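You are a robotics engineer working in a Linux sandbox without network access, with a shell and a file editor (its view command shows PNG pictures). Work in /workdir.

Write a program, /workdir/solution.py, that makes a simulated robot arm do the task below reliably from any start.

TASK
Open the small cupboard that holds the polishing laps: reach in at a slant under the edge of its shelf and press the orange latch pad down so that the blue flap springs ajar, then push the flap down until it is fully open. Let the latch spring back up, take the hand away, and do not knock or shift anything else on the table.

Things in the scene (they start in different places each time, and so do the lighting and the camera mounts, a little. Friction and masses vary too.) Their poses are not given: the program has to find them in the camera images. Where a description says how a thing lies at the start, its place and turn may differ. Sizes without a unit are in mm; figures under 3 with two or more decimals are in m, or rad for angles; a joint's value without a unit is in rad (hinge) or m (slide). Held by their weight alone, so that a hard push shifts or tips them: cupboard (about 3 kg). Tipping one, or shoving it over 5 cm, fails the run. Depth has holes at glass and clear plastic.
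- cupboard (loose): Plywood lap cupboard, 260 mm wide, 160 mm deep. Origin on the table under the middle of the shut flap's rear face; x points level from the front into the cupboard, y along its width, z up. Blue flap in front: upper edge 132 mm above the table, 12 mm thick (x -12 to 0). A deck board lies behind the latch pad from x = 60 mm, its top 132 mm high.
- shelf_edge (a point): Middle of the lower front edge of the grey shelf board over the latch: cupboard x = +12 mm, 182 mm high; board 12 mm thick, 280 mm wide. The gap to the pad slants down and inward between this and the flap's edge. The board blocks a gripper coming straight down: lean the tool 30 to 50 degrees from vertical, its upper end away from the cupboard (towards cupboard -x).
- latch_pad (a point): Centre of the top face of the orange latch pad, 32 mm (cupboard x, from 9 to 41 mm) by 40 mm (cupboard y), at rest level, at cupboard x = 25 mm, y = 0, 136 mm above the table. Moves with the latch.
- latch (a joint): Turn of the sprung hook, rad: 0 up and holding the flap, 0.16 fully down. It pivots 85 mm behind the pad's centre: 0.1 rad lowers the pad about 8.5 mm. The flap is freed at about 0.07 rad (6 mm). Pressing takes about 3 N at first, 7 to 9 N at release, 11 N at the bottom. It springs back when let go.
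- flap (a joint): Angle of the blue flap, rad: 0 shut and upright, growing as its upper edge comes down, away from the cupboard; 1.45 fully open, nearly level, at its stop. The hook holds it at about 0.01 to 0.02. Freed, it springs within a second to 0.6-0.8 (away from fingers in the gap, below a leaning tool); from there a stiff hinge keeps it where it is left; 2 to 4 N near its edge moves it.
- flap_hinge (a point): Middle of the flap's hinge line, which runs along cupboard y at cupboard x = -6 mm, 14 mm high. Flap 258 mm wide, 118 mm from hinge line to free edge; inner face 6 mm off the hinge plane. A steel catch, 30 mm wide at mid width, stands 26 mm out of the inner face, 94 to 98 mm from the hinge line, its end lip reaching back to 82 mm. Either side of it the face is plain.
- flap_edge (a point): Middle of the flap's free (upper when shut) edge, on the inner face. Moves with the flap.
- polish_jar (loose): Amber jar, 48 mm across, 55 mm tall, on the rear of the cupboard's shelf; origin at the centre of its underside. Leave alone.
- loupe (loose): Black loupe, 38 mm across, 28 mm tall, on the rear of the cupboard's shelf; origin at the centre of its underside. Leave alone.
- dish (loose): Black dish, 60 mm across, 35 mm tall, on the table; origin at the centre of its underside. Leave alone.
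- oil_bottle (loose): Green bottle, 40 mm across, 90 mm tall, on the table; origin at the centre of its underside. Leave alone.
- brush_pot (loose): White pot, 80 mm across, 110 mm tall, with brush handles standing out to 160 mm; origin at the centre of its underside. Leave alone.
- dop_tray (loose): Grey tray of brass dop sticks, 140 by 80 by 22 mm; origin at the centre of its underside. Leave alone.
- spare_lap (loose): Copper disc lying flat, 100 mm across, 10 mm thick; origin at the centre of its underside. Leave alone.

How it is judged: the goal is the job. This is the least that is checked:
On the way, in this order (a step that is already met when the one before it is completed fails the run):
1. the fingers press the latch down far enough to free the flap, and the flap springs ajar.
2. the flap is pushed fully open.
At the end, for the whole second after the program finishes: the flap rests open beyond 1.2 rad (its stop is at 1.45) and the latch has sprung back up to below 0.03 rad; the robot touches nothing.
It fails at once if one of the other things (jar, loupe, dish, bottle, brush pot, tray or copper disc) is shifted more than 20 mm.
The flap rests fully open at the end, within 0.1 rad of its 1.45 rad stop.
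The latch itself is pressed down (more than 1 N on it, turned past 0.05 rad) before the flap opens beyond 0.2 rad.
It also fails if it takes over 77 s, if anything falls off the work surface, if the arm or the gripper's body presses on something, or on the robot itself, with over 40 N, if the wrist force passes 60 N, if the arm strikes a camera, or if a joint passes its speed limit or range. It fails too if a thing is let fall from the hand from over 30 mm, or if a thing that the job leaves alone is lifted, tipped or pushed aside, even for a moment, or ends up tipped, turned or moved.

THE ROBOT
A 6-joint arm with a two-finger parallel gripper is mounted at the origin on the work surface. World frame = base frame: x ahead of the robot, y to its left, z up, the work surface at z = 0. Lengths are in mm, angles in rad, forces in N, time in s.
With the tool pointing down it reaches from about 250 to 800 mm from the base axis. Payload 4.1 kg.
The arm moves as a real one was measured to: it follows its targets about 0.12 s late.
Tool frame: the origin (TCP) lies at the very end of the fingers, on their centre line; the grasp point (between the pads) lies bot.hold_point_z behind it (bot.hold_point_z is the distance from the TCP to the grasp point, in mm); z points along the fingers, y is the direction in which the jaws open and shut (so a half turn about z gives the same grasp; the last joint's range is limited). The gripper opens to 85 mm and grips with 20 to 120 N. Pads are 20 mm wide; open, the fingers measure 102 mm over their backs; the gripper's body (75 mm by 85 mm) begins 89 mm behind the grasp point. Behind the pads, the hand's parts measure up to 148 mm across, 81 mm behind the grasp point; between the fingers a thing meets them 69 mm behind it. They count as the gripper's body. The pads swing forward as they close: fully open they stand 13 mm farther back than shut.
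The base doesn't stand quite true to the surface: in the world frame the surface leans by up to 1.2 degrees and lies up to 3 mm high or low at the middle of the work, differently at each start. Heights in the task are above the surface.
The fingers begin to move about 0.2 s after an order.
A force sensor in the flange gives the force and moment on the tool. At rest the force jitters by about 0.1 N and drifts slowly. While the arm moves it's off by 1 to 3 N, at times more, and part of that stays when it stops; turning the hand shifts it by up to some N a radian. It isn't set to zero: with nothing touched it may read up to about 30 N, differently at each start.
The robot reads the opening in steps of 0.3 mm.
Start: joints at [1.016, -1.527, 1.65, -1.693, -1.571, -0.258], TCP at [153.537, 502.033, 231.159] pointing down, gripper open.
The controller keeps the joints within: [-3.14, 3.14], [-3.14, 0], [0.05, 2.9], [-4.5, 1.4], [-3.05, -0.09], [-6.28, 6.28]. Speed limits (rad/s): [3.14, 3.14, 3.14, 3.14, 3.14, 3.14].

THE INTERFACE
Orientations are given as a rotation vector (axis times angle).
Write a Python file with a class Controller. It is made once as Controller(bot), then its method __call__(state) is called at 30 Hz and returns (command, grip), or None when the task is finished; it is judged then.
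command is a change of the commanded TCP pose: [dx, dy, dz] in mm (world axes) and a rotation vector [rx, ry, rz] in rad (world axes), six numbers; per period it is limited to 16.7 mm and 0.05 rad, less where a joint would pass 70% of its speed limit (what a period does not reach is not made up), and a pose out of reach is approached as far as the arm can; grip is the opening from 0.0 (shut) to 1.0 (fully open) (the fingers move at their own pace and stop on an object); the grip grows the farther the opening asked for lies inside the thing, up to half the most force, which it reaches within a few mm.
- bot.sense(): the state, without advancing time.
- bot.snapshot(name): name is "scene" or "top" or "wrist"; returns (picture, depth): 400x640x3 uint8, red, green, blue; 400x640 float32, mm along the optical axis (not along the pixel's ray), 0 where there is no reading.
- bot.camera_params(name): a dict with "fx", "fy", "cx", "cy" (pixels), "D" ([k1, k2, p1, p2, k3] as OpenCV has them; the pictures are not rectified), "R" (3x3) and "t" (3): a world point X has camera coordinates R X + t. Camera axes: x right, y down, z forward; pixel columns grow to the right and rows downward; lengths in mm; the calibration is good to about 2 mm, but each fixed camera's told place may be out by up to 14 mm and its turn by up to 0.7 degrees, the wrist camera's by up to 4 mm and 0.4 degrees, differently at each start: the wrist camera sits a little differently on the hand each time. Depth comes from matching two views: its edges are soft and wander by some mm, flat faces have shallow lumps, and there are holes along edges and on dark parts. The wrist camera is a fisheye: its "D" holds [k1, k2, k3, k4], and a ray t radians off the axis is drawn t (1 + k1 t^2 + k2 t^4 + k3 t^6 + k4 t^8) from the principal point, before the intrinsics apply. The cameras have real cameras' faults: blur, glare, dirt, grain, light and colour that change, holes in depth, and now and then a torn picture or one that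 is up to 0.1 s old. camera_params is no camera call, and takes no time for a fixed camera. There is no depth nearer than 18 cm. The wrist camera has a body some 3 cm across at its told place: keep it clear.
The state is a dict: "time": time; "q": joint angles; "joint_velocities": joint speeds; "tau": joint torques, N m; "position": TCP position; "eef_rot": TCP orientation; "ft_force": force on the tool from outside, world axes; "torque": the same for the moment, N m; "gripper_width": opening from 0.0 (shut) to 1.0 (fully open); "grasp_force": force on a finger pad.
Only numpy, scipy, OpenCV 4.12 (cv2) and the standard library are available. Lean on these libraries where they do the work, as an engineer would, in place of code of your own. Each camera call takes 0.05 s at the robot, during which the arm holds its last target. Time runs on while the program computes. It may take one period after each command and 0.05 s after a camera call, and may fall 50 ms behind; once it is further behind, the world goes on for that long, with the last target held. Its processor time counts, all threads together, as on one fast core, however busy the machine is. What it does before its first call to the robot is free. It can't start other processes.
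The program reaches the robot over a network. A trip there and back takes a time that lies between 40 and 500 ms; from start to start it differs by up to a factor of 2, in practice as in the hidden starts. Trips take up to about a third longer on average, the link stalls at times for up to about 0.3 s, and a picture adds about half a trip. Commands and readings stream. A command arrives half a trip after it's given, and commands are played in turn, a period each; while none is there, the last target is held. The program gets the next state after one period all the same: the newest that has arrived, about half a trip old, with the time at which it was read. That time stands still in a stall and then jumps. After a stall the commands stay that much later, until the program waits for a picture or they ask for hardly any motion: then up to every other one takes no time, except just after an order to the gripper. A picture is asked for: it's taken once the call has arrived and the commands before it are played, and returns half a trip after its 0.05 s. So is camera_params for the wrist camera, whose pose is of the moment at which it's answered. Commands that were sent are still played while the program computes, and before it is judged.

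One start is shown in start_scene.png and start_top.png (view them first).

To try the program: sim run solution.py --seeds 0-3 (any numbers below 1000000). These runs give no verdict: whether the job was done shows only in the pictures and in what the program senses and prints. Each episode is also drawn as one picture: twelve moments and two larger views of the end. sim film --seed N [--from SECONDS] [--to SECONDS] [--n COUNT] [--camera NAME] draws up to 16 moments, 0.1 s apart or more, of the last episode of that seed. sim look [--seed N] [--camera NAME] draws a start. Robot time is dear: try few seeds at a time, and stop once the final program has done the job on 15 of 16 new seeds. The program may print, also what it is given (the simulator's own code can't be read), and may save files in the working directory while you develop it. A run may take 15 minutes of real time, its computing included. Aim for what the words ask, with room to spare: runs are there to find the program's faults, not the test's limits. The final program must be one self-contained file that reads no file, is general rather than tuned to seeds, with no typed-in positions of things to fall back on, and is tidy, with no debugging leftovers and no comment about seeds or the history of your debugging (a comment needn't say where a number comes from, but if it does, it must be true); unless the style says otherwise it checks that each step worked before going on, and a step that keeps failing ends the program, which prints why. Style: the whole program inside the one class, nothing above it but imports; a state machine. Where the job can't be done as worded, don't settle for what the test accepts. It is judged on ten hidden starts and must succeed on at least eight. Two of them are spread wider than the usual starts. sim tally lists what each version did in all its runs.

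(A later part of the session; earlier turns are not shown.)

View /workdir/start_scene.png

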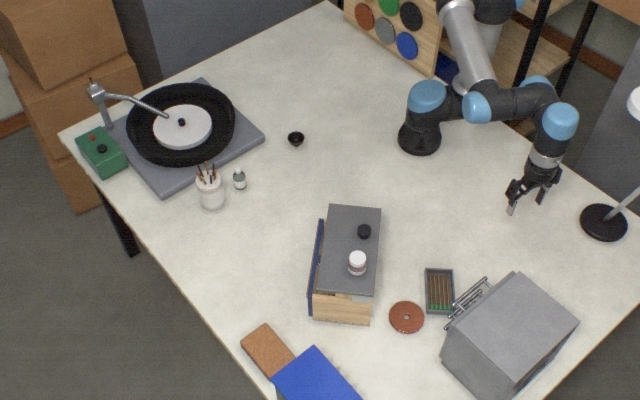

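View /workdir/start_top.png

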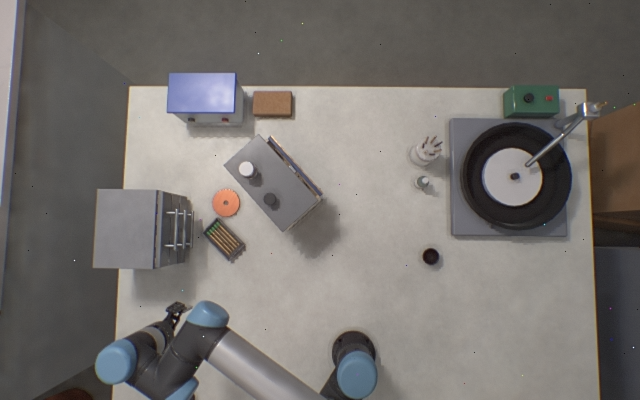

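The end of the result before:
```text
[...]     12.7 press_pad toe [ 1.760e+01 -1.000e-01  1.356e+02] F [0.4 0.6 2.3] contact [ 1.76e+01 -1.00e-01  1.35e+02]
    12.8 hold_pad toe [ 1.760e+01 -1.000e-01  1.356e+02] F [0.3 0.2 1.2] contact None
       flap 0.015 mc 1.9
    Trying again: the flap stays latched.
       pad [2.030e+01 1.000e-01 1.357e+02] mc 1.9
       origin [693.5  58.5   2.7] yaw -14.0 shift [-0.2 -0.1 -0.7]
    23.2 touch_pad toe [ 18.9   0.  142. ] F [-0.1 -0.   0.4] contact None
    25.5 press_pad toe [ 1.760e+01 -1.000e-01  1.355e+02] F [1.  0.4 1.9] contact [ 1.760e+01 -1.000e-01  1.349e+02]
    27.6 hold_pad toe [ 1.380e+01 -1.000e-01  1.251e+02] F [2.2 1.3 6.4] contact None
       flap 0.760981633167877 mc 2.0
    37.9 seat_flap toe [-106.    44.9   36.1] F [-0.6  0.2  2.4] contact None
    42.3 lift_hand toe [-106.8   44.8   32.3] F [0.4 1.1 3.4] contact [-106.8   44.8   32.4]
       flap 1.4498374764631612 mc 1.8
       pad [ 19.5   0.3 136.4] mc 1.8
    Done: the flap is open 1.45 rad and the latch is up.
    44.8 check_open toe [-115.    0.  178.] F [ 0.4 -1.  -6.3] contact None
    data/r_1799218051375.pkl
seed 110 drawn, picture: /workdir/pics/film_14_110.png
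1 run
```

```bash
cd /workdir; sed -n 1,290p solution.py; awk 'length>100' solution.py; sim run solution.py --seeds 2000-2007
```

```text
from collections import deque

import cv2
import numpy as np
from scipy.optimize import least_squares
from scipy.spatial.transform import Rotation


class Controller:
    """Opens the lap cupboard: presses its latch, then pushes its flap down.

    A state machine. Each state is a method that looks at the outcome of the
    last motion, queues the next motion and returns the name of the next state.
    That state runs once the arm has come to rest.

    Motions are planned in the cupboard's frame (mm, rad) for the "toe": the
    edge of the shut fingertips that is lowest when the tool leans. The tool
    leans with its upper end away from the cupboard, wrist camera uppermost.
    """

    RATE = 30.0
    MAX_TRIES = 3
    TIME_LIMIT = 72.0

    # The cupboard and the fingers.
    SHELF_TOP, SHELF_FRONT, SHELF_WIDTH, SHELF_DEPTH = 194.0, 12.0, 280.0, 148.0
    FLAP_FRONT, FLAP_HALF_THICKNESS = -12.0, 6.0
    FLAP_SHUT, FLAP_STOP = 0.015, 1.45
    HINGE = np.array([-6.0, 0.0, 14.0])
    PAD_TOP = 136.0
    FINGER_HALF_WIDTH = 10.0

    # The wrist's centre: its distance from the TCP, and its easy range from the base axis.
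    WRIST_LENGTH, WRIST_RANGE = 308.0, (330.0, 810.0)

    # Poses of the hand.
    TRAVEL_HEIGHT = 300.0
    PRESS_LEAN, PUSH_LEAN = np.radians(47.0), np.radians(10.0)
    FRONT_VIEW = np.array([-78.0, 0.0, 146.0])
    GAP_MOUTH = np.array([-25.0, 0.0, 147.0])
    HIGH_VIEW = np.array([-115.0, 0.0, 178.0])
    PRESS_X, HOVER = 19.0, 6.0
    TOUCH_SAG, PRESS_DEPTH = 0.5, 10.5
    PRESS_WAY = np.array([-0.35, 0.0, -1.0])  # the pad swings forward as it sinks
    PUSH_RADIUS, PUSH_OFFSET = 102.0, 45.0
    SEAT_RANGE = 0.035

    # Changes of force (N) that stop a motion.
    FREE_FORCE, BUMP_FORCE = 20.0, 8.0
    TOUCH_FORCE, PRESS_FORCE = 3.0, 16.0
    PUSH_FORCE, SEAT_FORCE = 12.0, 2.5

    def __init__(self, bot):
        self.bot = bot
        self.states = {handler.__name__: handler for handler in (
            self.locate, self.face_cupboard, self.measure, self.reach_in,
            self.touch_pad, self.press_pad, self.hold_pad, self.withdraw,
            self.check_ajar, self.push_flap, self.seat_flap, self.lift_hand,
            self.check_open)}
        self.state = "locate"
        self.tries = {}
        self.rays = {}

        self.now = bot.sense()
        self.position, self.rotation = self.reported_pose()
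        self.path = deque()
        self.forces = deque(maxlen=4)
        self.force_zero = np.array(self.now["ft_force"], float)
        self.force_limit, self.lead = self.FREE_FORCE, np.inf
        self.contact = None
        self.last_progress = self.now["time"]

        self.origin, self.axes = np.zeros(3), np.eye(3)
        self.pad_height = self.PAD_TOP
        self.flap_angle = self.FLAP_SHUT

    def __call__(self, state):
        self.now = state
        self.watch_force()
        if state["time"] > self.TIME_LIMIT:
            self.state = self.give_up("out of time")
        elif not self.path and self.at_rest():
            self.state = self.states[self.state]()
            self.now = self.bot.sense()
            self.last_progress = self.now["time"]
        elif state["time"] - self.last_progress > 4.0:
            self.state = self.give_up("the arm does not reach its target")
        if self.state in ("done", "failed"):
            return None
        return self.next_command(), 0.0

    # ---------------------------------------------------------------- states

    def locate(self):
        """Find the cupboard roughly with a fixed camera and travel to it."""
        camera = ("top", "scene")[self.tries.get("locate", 0) % 2]
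        if not self.find_shelf(self.look(camera)[1]):
            return self.retry("locate", "the cupboard's shelf was not found")
        self.guard(self.FREE_FORCE)
        self.move_tcp(np.r_[self.position[:2], self.TRAVEL_HEIGHT], self.rotation, 200.0)
        self.move([-60.0, 0.0, self.TRAVEL_HEIGHT], self.PUSH_LEAN, 220.0)
        return "face_cupboard"

    def face_cupboard(self):
        if self.contact is not None:
            return self.give_up("the hand met something on its way")
        self.guard(self.FREE_FORCE)
        self.move_tcp(*self.front_view(), 140.0)
        return "measure"

    def measure(self):
        """Refine the cupboard's pose with the wrist camera."""
        if self.contact is not None:
            return self.give_up("the hand met something in front of the cupboard")
        if not self.fit_cupboard(*self.look("wrist")):
            return self.retry("measure", "the flap, shelf and pad were not all seen")
        self.guard(self.BUMP_FORCE)
        self.move(self.GAP_MOUTH, self.PRESS_LEAN, 70.0)
        return "reach_in"

    def reach_in(self):
        """Slide the fingers between the shelf and the flap, to just above the pad."""
        if self.contact is not None:
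            return self.back_out("the hand met something in front of the gap")
        self.guard(self.BUMP_FORCE, lead=12.0)
        self.move([self.PRESS_X, 0.0, self.PAD_TOP + self.HOVER], self.PRESS_LEAN, 30.0)
        return "touch_pad"

    def touch_pad(self):
        """Creep down until the pad is felt."""
        if self.contact is not None:
            return self.back_out("the fingers caught on something in the gap")
        self.guard(self.TOUCH_FORCE, lead=3.0)
        goal = [self.PRESS_X, 0.0, self.PAD_TOP] + 8.0 * self.PRESS_WAY
        self.move(goal, self.PRESS_LEAN, 6.0, even=True)
        return "press_pad"

    def press_pad(self):
        """Press past the release point, but short of the latch's own stop."""
        if self.contact is None:
            return self.back_out("the latch pad was not felt")
        # Touch gives the cupboard's height more exactly than the camera does.
        error = np.clip(self.contact[2] - (self.PAD_TOP - self.TOUCH_SAG), -4.0, 4.0)
        self.origin = self.origin + error * self.axes[:, 2]
        touch = np.array([self.contact[0], 0.0, self.PAD_TOP])
        depth = self.PRESS_DEPTH + 1.5 * self.tries.get("face_cupboard", 0)
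        self.guard(self.PRESS_FORCE, lead=3.0, tare=False)
        self.move(touch + depth * self.PRESS_WAY, self.PRESS_LEAN, 8.0, even=True)
        return "hold_pad"

    def hold_pad(self):
        """Give the flap time to spring clear, then let the latch up gently."""
        self.guard(self.FREE_FORCE, tare=False)
        self.pause(0.8)
        self.move([self.PRESS_X, 0.0, self.PAD_TOP + self.HOVER], self.PRESS_LEAN, 20.0)
        return "withdraw"

    def withdraw(self):
        self.guard(self.FREE_FORCE)
        self.move(self.GAP_MOUTH, self.PRESS_LEAN, 60.0)
        self.move(self.HIGH_VIEW, self.PUSH_LEAN, 100.0)
        return "check_ajar"

    def check_ajar(self):
        """See that the flap is free, and set the toe just off its inner face."""
        if self.contact is not None:
            return self.give_up("the hand caught on something as it withdrew")
        angle = self.find_flap(self.levelled(self.look("wrist")[1]))
        if angle is None:
            return self.retry("check_ajar", "the flap was not seen")
        if angle < 0.25:
            return self.retry("face_cupboard", "the flap stays latched")
        self.flap_angle = angle
        start = self.flap_point(angle - 0.15)
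        self.guard(self.BUMP_FORCE)
        self.move(np.r_[start[:2], 150.0], self.PUSH_LEAN, 100.0)
        self.move(start, self.PUSH_LEAN, 60.0)
        return "push_flap"

    def push_flap(self):
        """Follow the flap's arc to a little short of its stop."""
        if self.contact is not None:
            self.rise()
            return self.retry("check_ajar", "the fingers met something above the flap")
        self.guard(self.PUSH_FORCE, lead=25.0)
        self.swing(self.flap_angle - 0.15, self.FLAP_STOP - self.SEAT_RANGE, 35.0)
        return "seat_flap"

    def seat_flap(self):
        """Creep on until the stop is felt on top of the hinge's friction."""
        if self.contact is None:
            self.guard(self.SEAT_FORCE, lead=1.3)
            goal = self.flap_point(self.FLAP_STOP + self.SEAT_RANGE)
            self.move(goal, self.PUSH_LEAN, 1.0, even=True)
        return "lift_hand"

    def lift_hand(self):
        self.rise()
        return "check_open"

    def check_open(self):
        """With the hand clear, see that the flap is down and the latch is up."""
        if self.contact is not None:
            return self.give_up("the hand caught on something as it rose")
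        picture, points = self.look("wrist")
        points = self.levelled(points)
        angle, pad = self.find_flap(points), self.find_pad(picture, points)
        if angle is None or pad is None:
            return self.retry("check_open", "the flap and the pad were not both seen")
        if angle < self.FLAP_STOP - 0.06:
            return self.retry("check_ajar", f"the flap is open only {angle:.2f} rad")
        if pad[2] < self.pad_height - 2.5:
            return self.retry("check_open", "the latch has not sprung back up")
        print(f"Done: the flap is open {angle:.2f} rad and the latch is up.")
        return "done"

    def back_out(self, reason):
        """Leave the gap, to measure and press again."""
        self.guard(self.FREE_FORCE)
        self.move_tcp(self.position - self.rotation.apply([0.0, 0.0, 12.0]), self.rotation, 20.0)
        self.move(self.GAP_MOUTH, self.PRESS_LEAN, 60.0)
        return self.retry("face_cupboard", reason)

    def retry(self, state, reason):
        self.tries[state] = self.tries.get(state, 0) + 1
        if self.tries[state] >= self.MAX_TRIES:
            return self.give_up(reason)
        print(f"Trying again: {reason}.")
        return state

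    def give_up(self, reason):
        print(f"Giving up in state {self.state}: {reason}.")
        return "failed"

    # ---------------------------------------------------------------- motion

    def watch_force(self):
        """Past the force limit: drop the path and return to where it was felt."""
        self.forces.append(self.now["ft_force"])
        if np.linalg.norm(np.mean(self.forces, axis=0) - self.force_zero) > self.force_limit:
            self.contact = self.toe(self.now["position"])
            self.force_limit = self.lead = np.inf
            self.path.clear()
            self.move_tcp(*self.reported_pose(), 30.0)

    def next_command(self):
        """One step along the queued path, unless the arm is too far behind."""
        if not self.path or np.linalg.norm(self.position - self.now["position"]) > self.lead:
            return np.zeros(6)
        position, rotation = self.path.popleft()
        command = np.r_[position - self.position, (rotation * self.rotation.inv()).as_rotvec()]
        self.position, self.rotation = position, rotation
        self.last_progress = self.now["time"]
        return command

    def at_rest(self):
        """Whether the arm stands at its target, or for good a little short of it."""
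        if np.abs(self.now["joint_velocities"]).max() > 0.005:
            return False
        position, rotation = self.reported_pose()
        distance = np.linalg.norm(self.position - position)
        turn = (self.rotation * rotation.inv()).magnitude()
        if distance < 1.5 and turn < 0.006:
            return True
        if self.now["time"] - self.last_progress > 2.5 and distance < 40.0 and turn < 0.15:
            self.position, self.rotation = position, rotation
            return True
        return False

    def reported_pose(self):
        return np.array(self.now["position"], float), Rotation.from_rotvec(self.now["eef_rot"])

    def guard(self, force, lead=np.inf, tare=True):
        """Set the force that stops the next motions, and how far the commands
        may run ahead of the reported position, which bounds the overshoot."""
        self.force_limit, self.lead, self.contact = force, lead, None
        if tare:
            self.force_zero = np.mean(self.forces, axis=0)

    def path_end(self):
        return self.path[-1] if self.path else (self.position, self.rotation)

    def plan(self, curve, rotation, speed, even=False):
        """Queue the TCP along curve(0..1) at a mean speed, turning to rotation."""
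        start = self.path_end()[1]
        turn = (rotation * start.inv()).as_rotvec()
        samples = [curve(s) for s in np.linspace(0.0, 1.0, 9)]
        length = np.linalg.norm(np.diff(samples, axis=0), axis=1).sum()
        duration = max(length / speed, np.linalg.norm(turn) / 0.55, 0.15)
        share = np.linspace(0.0, 1.0, int(np.ceil(duration * self.RATE)) + 1)[1:]
seed 2000: ran (34.0 s, 0.16 s of it while the program computed)
  peaks (forces smoothed over 0.04 s; joint_speed as a share of its limit): {'wrist_N': 8.33, 'joint_speed': 0.36}
  printed:
    Done: the flap is open 1.45 rad and the latch is up.
seed 2001: ran (37.42 s, 0.11 s of it while the program computed)
  peaks (forces smoothed over 0.04 s; joint_speed as a share of its limit): {'wrist_N': 9.09, 'joint_speed': 0.38}
  printed:
    Done: the flap is open 1.45 rad and the latch is up.
seed 2002: ran (36.21 s, 0.06 s of it while the program computed)
  peaks (forces smoothed over 0.04 s; joint_speed as a share of its limit): {'wrist_N': 11.1, 'joint_speed': 0.28}
  printed:
    Done: the flap is open 1.45 rad and the latch is up.
seed 2003: ran (33.37 s, 0.05 s of it while the program computed)
  peaks (forces smoothed over 0.04 s; joint_speed as a share of its limit): {'wrist_N': 8.5, 'joint_speed': 0.39}
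  printed:
    Done: the flap is open 1.45 rad and the latch is up.
seed 2004: ran (33.7 s)
  peaks (forces smoothed over 0.04 s; joint_speed as a share of its limit): {'wrist_N': 8.9, 'joint_speed': 0.32}
  printed:
    Done: the flap is open 1.45 rad and the latch is up.
seed 2005: ran (34.53 s, 0.06 s of it while the program computed)
  peaks (forces smoothed over 0.04 s; joint_speed as a share of its limit): {'wrist_N': 9.79, 'joint_speed': 0.42}
  printed:
    Done: the flap is open 1.45 rad and the latch is up.
seed 2006: ran (36.48 s, 0.12 s of it while the program computed)
  peaks (forces smoothed over 0.04 s; joint_speed as a share of its limit): {'wrist_N': 7.63, 'joint_speed': 0.3}
  printed:
    Done: the flap is open 1.45 rad and the latch is up.
seed 2007: ran (33.82 s, 0.13 s of it while the program computed)
  peaks (forces smoothed over 0.04 s; joint_speed as a share of its limit): {'wrist_N': 9.85, 'joint_speed': 0.44}
  printed:
    Done: the flap is open 1.45 rad and the latch is up.
seed 2000 drawn, picture: /workdir/pics/film_22_2000.png
seed 2001 drawn, picture: /workdir/pics/film_22_2001.png
seed 2002 drawn, picture: /workdir/pics/film_22_2002.png
seed 2003 drawn, picture: /workdir/pics/film_22_2003.png
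seed 2004 drawn, picture: /workdir/pics/film_22_2004.png
seed 2005 drawn, picture: /workdir/pics/film_22_2005.png
seed 2006 drawn, picture: /workdir/pics/film_22_2006.png
seed 2007 drawn, picture: /workdir/pics/film_22_2007.png
8 run
```

```bash
cd /workdir; sim run solution.py --seeds 2008-2015 | grep -v -e printed -e drawn; python3 -c "
import cv2,numpy as np,glob
im=[cv2.imread(glob.glob(f'pics/film_*_{s}.png')[0])[675:] for s in range(2000,2016)]
im=[np.hstack([i[:330,140:480],i[60:390,700:1060]]) for i in im]+[np.zeros((330,700,3),'u1')]*2
cv2.imwrite('m.png',np.vstack([np.hstack(im[i:i+3]) for i in range(0,18,3)]))"; sim film --seed 2002 --camera wrist --from 9 --to 32 --n 16; sim film --seed 2002 --camera top --n 4; sim tally
```

View /workdir/m.png

```text
seed 2008: ran (35.97 s, 0.06 s of it while the program computed)
  peaks (forces smoothed over 0.04 s; joint_speed as a share of its limit): {'wrist_N': 10.15, 'joint_speed': 0.35}
    Done: the flap is open 1.45 rad and the latch is up.
seed 2009: ran (33.32 s, 0.05 s of it while the program computed)
  peaks (forces smoothed over 0.04 s; joint_speed as a share of its limit): {'wrist_N': 9.37, 'joint_speed': 0.35}
    Done: the flap is open 1.45 rad and the latch is up.
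seed 2010: ran (34.13 s, 0.12 s of it while the program computed)
  peaks (forces smoothed over 0.04 s; joint_speed as a share of its limit): {'wrist_N': 11.01, 'joint_speed': 0.33}
    Done: the flap is open 1.45 rad and the latch is up.
seed 2011: ran (35.53 s, 0.05 s of it while the program computed)
  peaks (forces smoothed over 0.04 s; joint_speed as a share of its limit): {'wrist_N': 9.05, 'joint_speed': 0.33}
    Done: the flap is open 1.45 rad and the latch is up.
seed 2012: ran (32.36 s, 0.17 s of it while the program computed)
  peaks (forces smoothed over 0.04 s; joint_speed as a share of its limit): {'wrist_N': 8.51, 'joint_speed': 0.41}
    Done: the flap is open 1.45 rad and the latch is up.
seed 2013: ran (31.68 s, 0.11 s of it while the program computed)
  peaks (forces smoothed over 0.04 s; joint_speed as a share of its limit): {'wrist_N': 8.95, 'joint_speed': 0.41}
    Done: the flap is open 1.45 rad and the latch is up.
seed 2014: ran (35.7 s, 0.05 s of it while the program computed)
  peaks (forces smoothed over 0.04 s; joint_speed as a share of its limit): {'wrist_N': 9.74, 'joint_speed': 0.38}
    Done: the flap is open 1.46 rad and the latch is up.
seed 2015: ran (33.23 s, 0.06 s of it while the program computed)
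  peaks (forces smoothed over 0.04 s; joint_speed as a share of its limit): {'wrist_N': 7.58, 'joint_speed': 0.32}
    Done: the flap is open 1.45 rad and the latch is up.
8 run
picture: /workdir/pics/part_0_2002.png
picture: /workdir/pics/part_1_2002.png
version 1, probe.py: 3 runs, on seeds 0,4,7; peak wrist force 0 N, highest fall 0 mm, largest shift of a thing to be left alone 0 mm
version 2, probe2.py: 3 runs, on seeds 0,4,7; peak wrist force 3 N, highest fall 0 mm, largest shift of a thing to be left alone 0 mm
version 3, dbg.py: 1 runs, on seeds 0; peak wrist force 17 N, highest fall 0 mm, largest shift of a thing to be left alone 0 mm
version 4, dbg.py: 2 runs, on seeds 109,129; peak wrist force 20 N, highest fall 0 mm, largest shift of a thing to be left alone 0 mm
version 5, dbg.py: 3 runs, on seeds 102,117,123; peak wrist force 12 N, highest fall 0 mm, largest shift of a thing to be left alone 0 mm
version 6, dbg.py: 1 runs, on seeds 129; peak wrist force 8 N, highest fall 0 mm, largest shift of a thing to be left alone 0 mm
version 7, dbg.py: 1 runs, on seeds 110; peak wrist force 7 N, highest fall 0 mm, largest shift of a thing to be left alone 0 mm
version 8, solution.py as it stands: 16 runs, on seeds 2000-2015; peak wrist force 11 N, highest fall 0 mm, largest shift of a thing to be left alone 0 mm
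```

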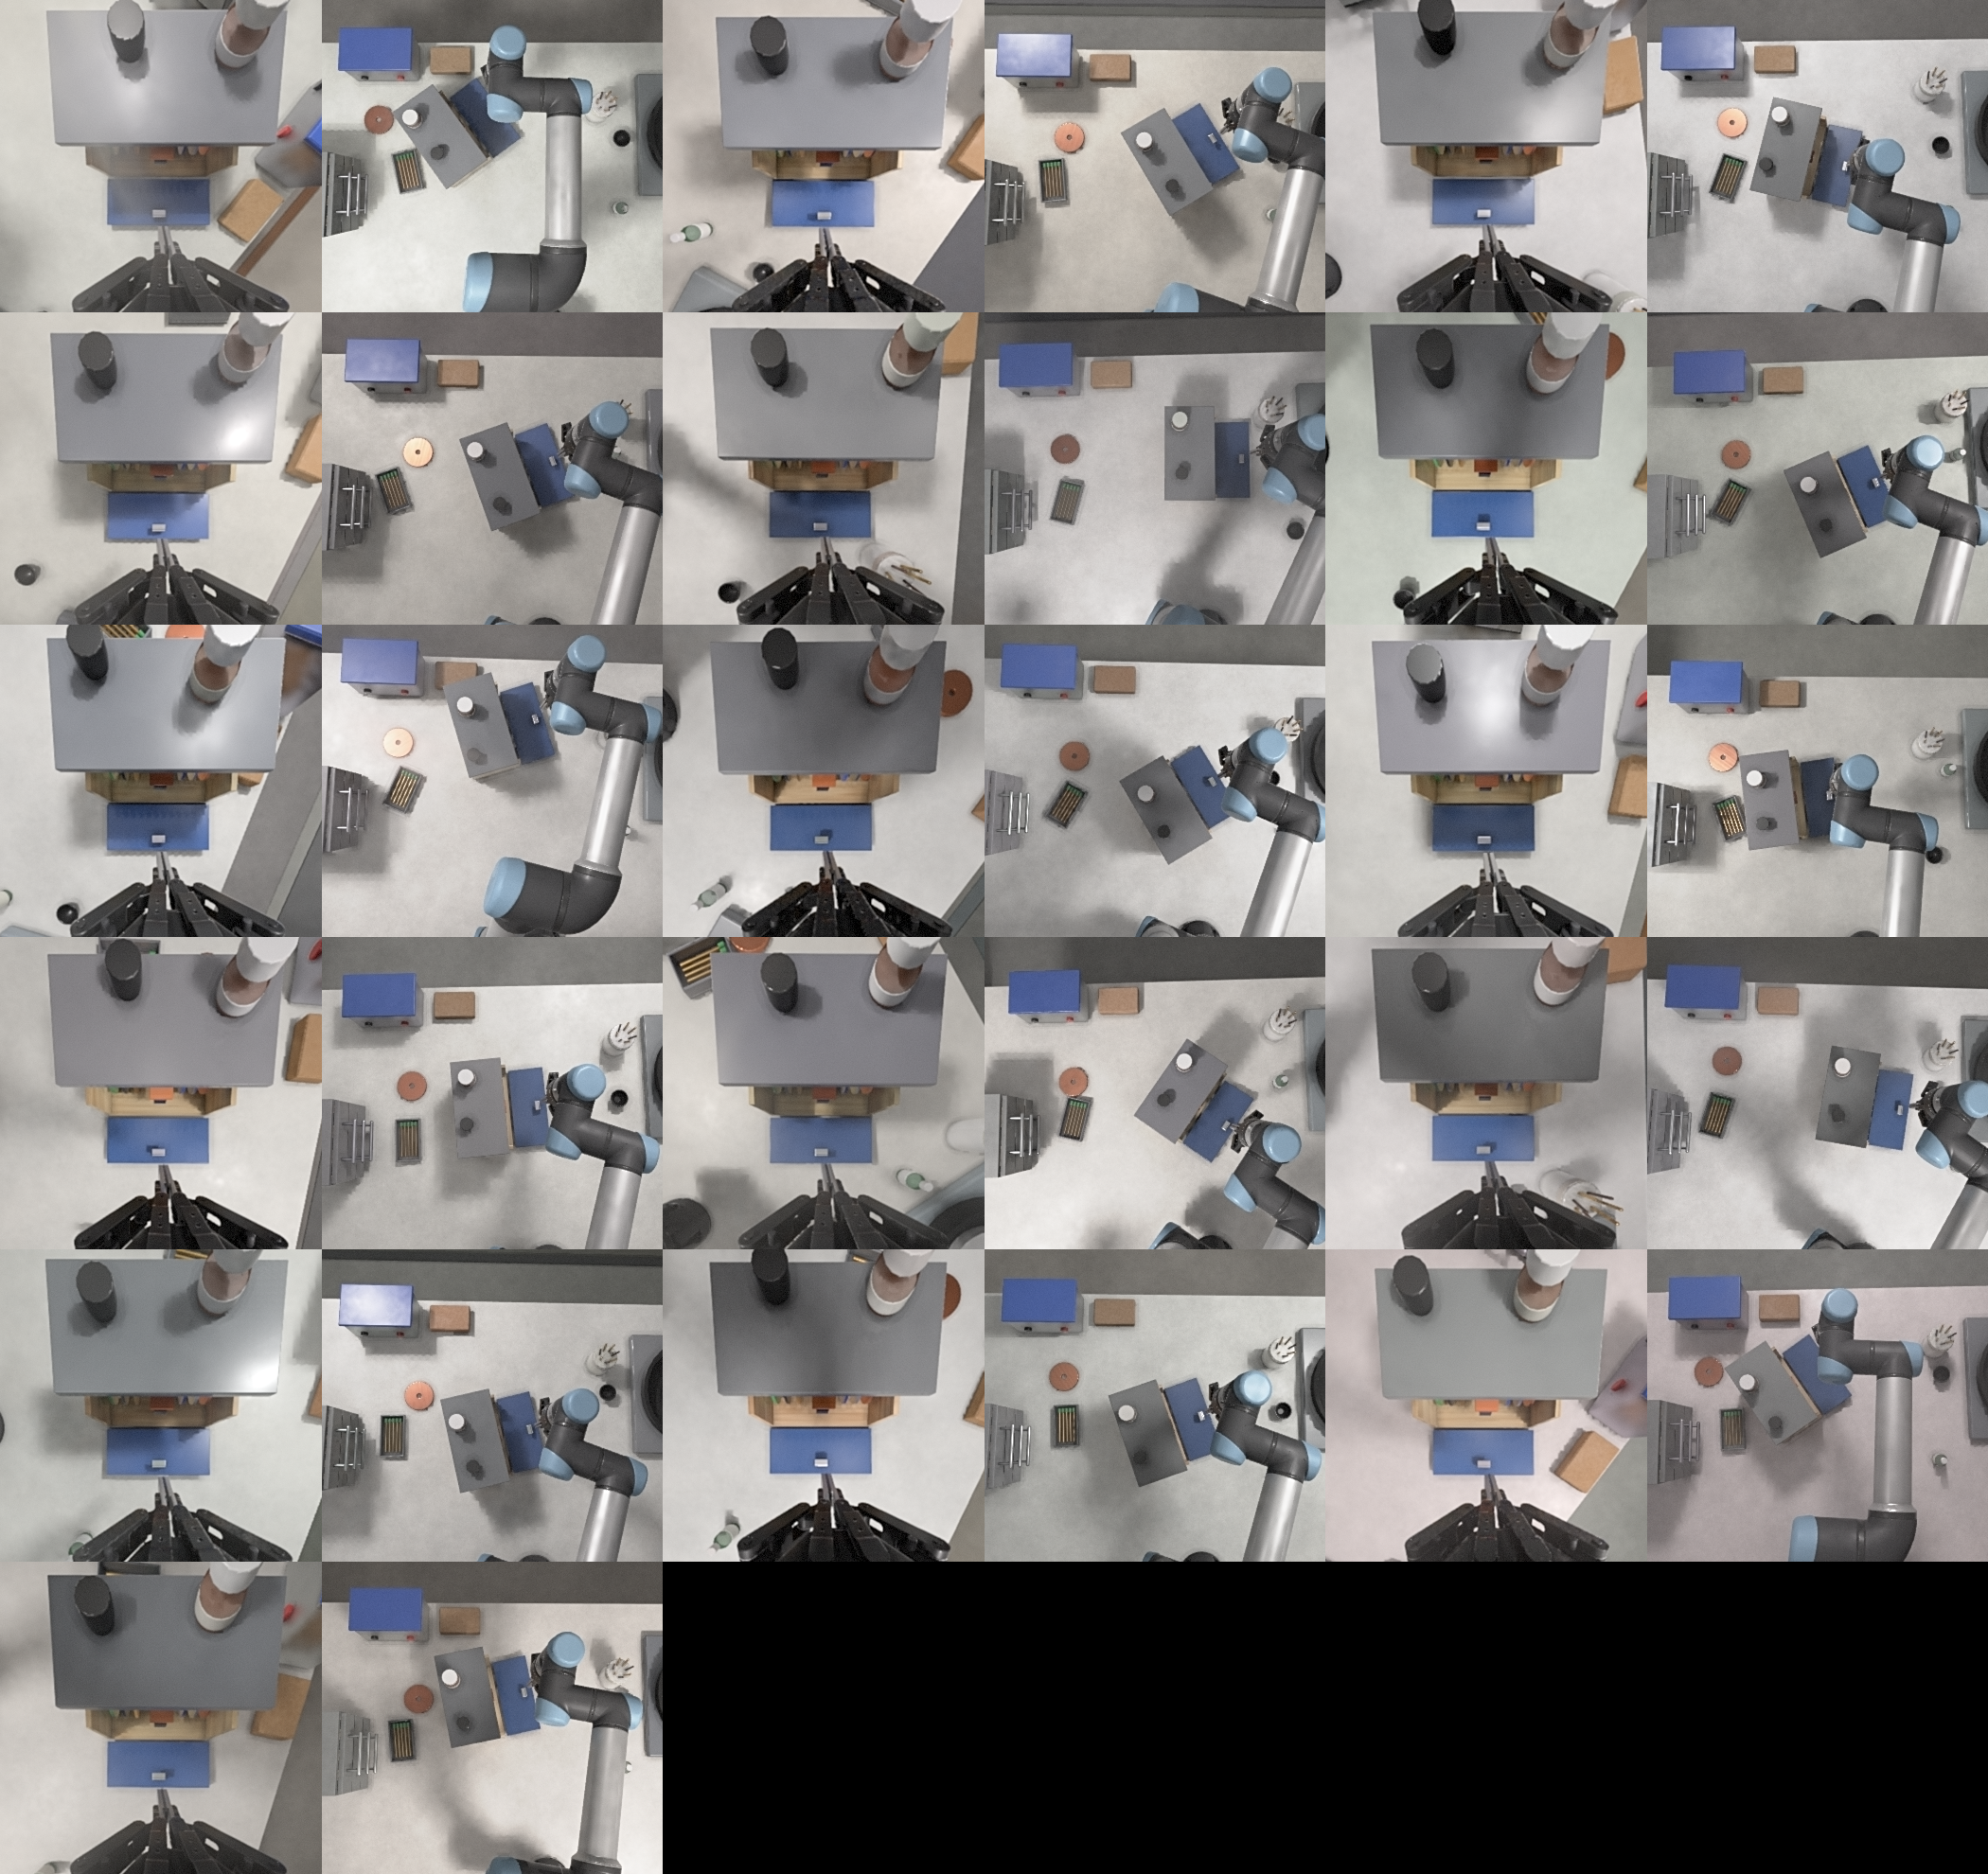

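View /workdir/pics/part_0_2002.png

```bash
cd /workdir; mkdir -p dev; mv an?.py probe*.py dbg.py fault.py ik.py lg.py qq.py t0.py mkdbg.sh looks.txt m.png data dev/; rm -rf __pycache__; ls; sim tally | tail -1
```

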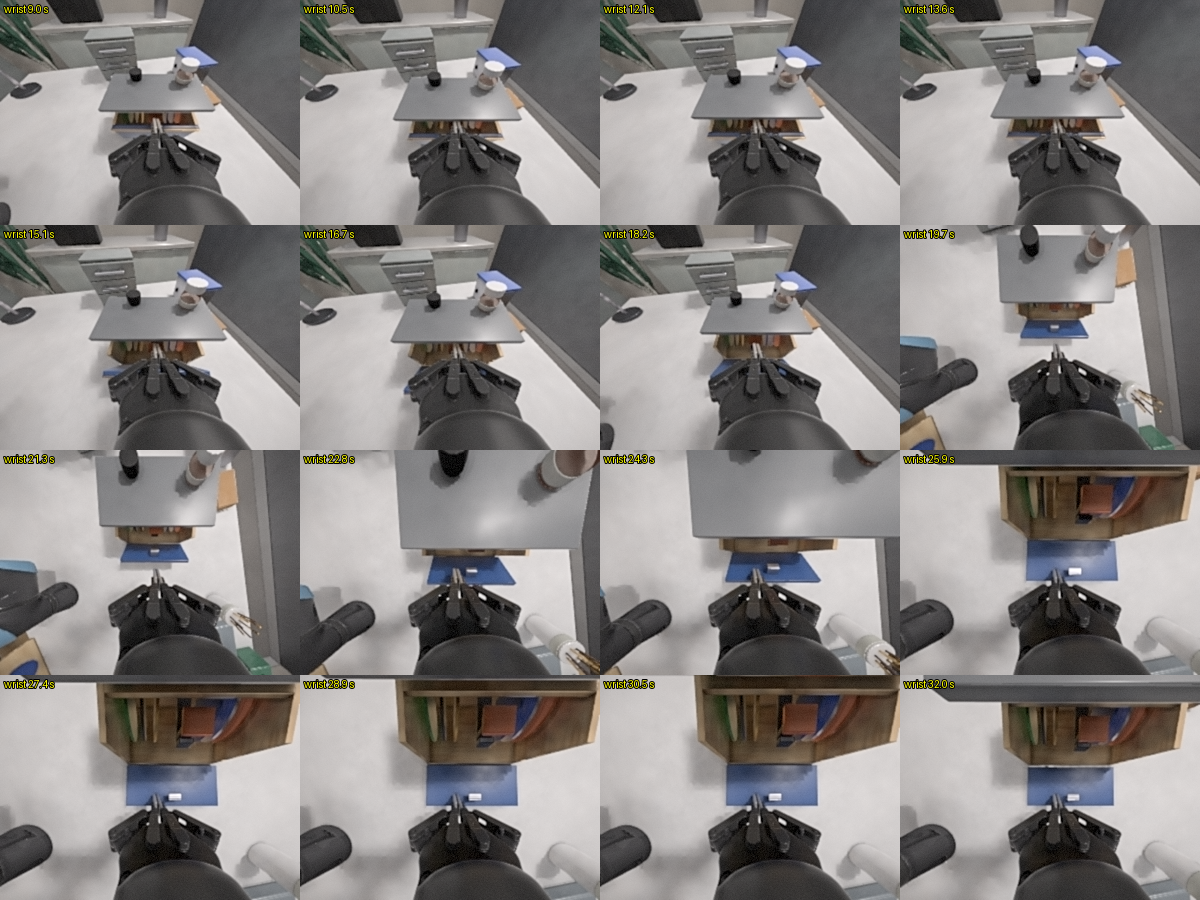

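```text
dev
pics
solution.py
start_scene.png
start_top.png
version 8, solution.py as it stands: 16 runs, on seeds 2000-2015; peak wrist force 11 N, highest fall 0 mm, largest shift of a thing to be left alone 0 mm
```

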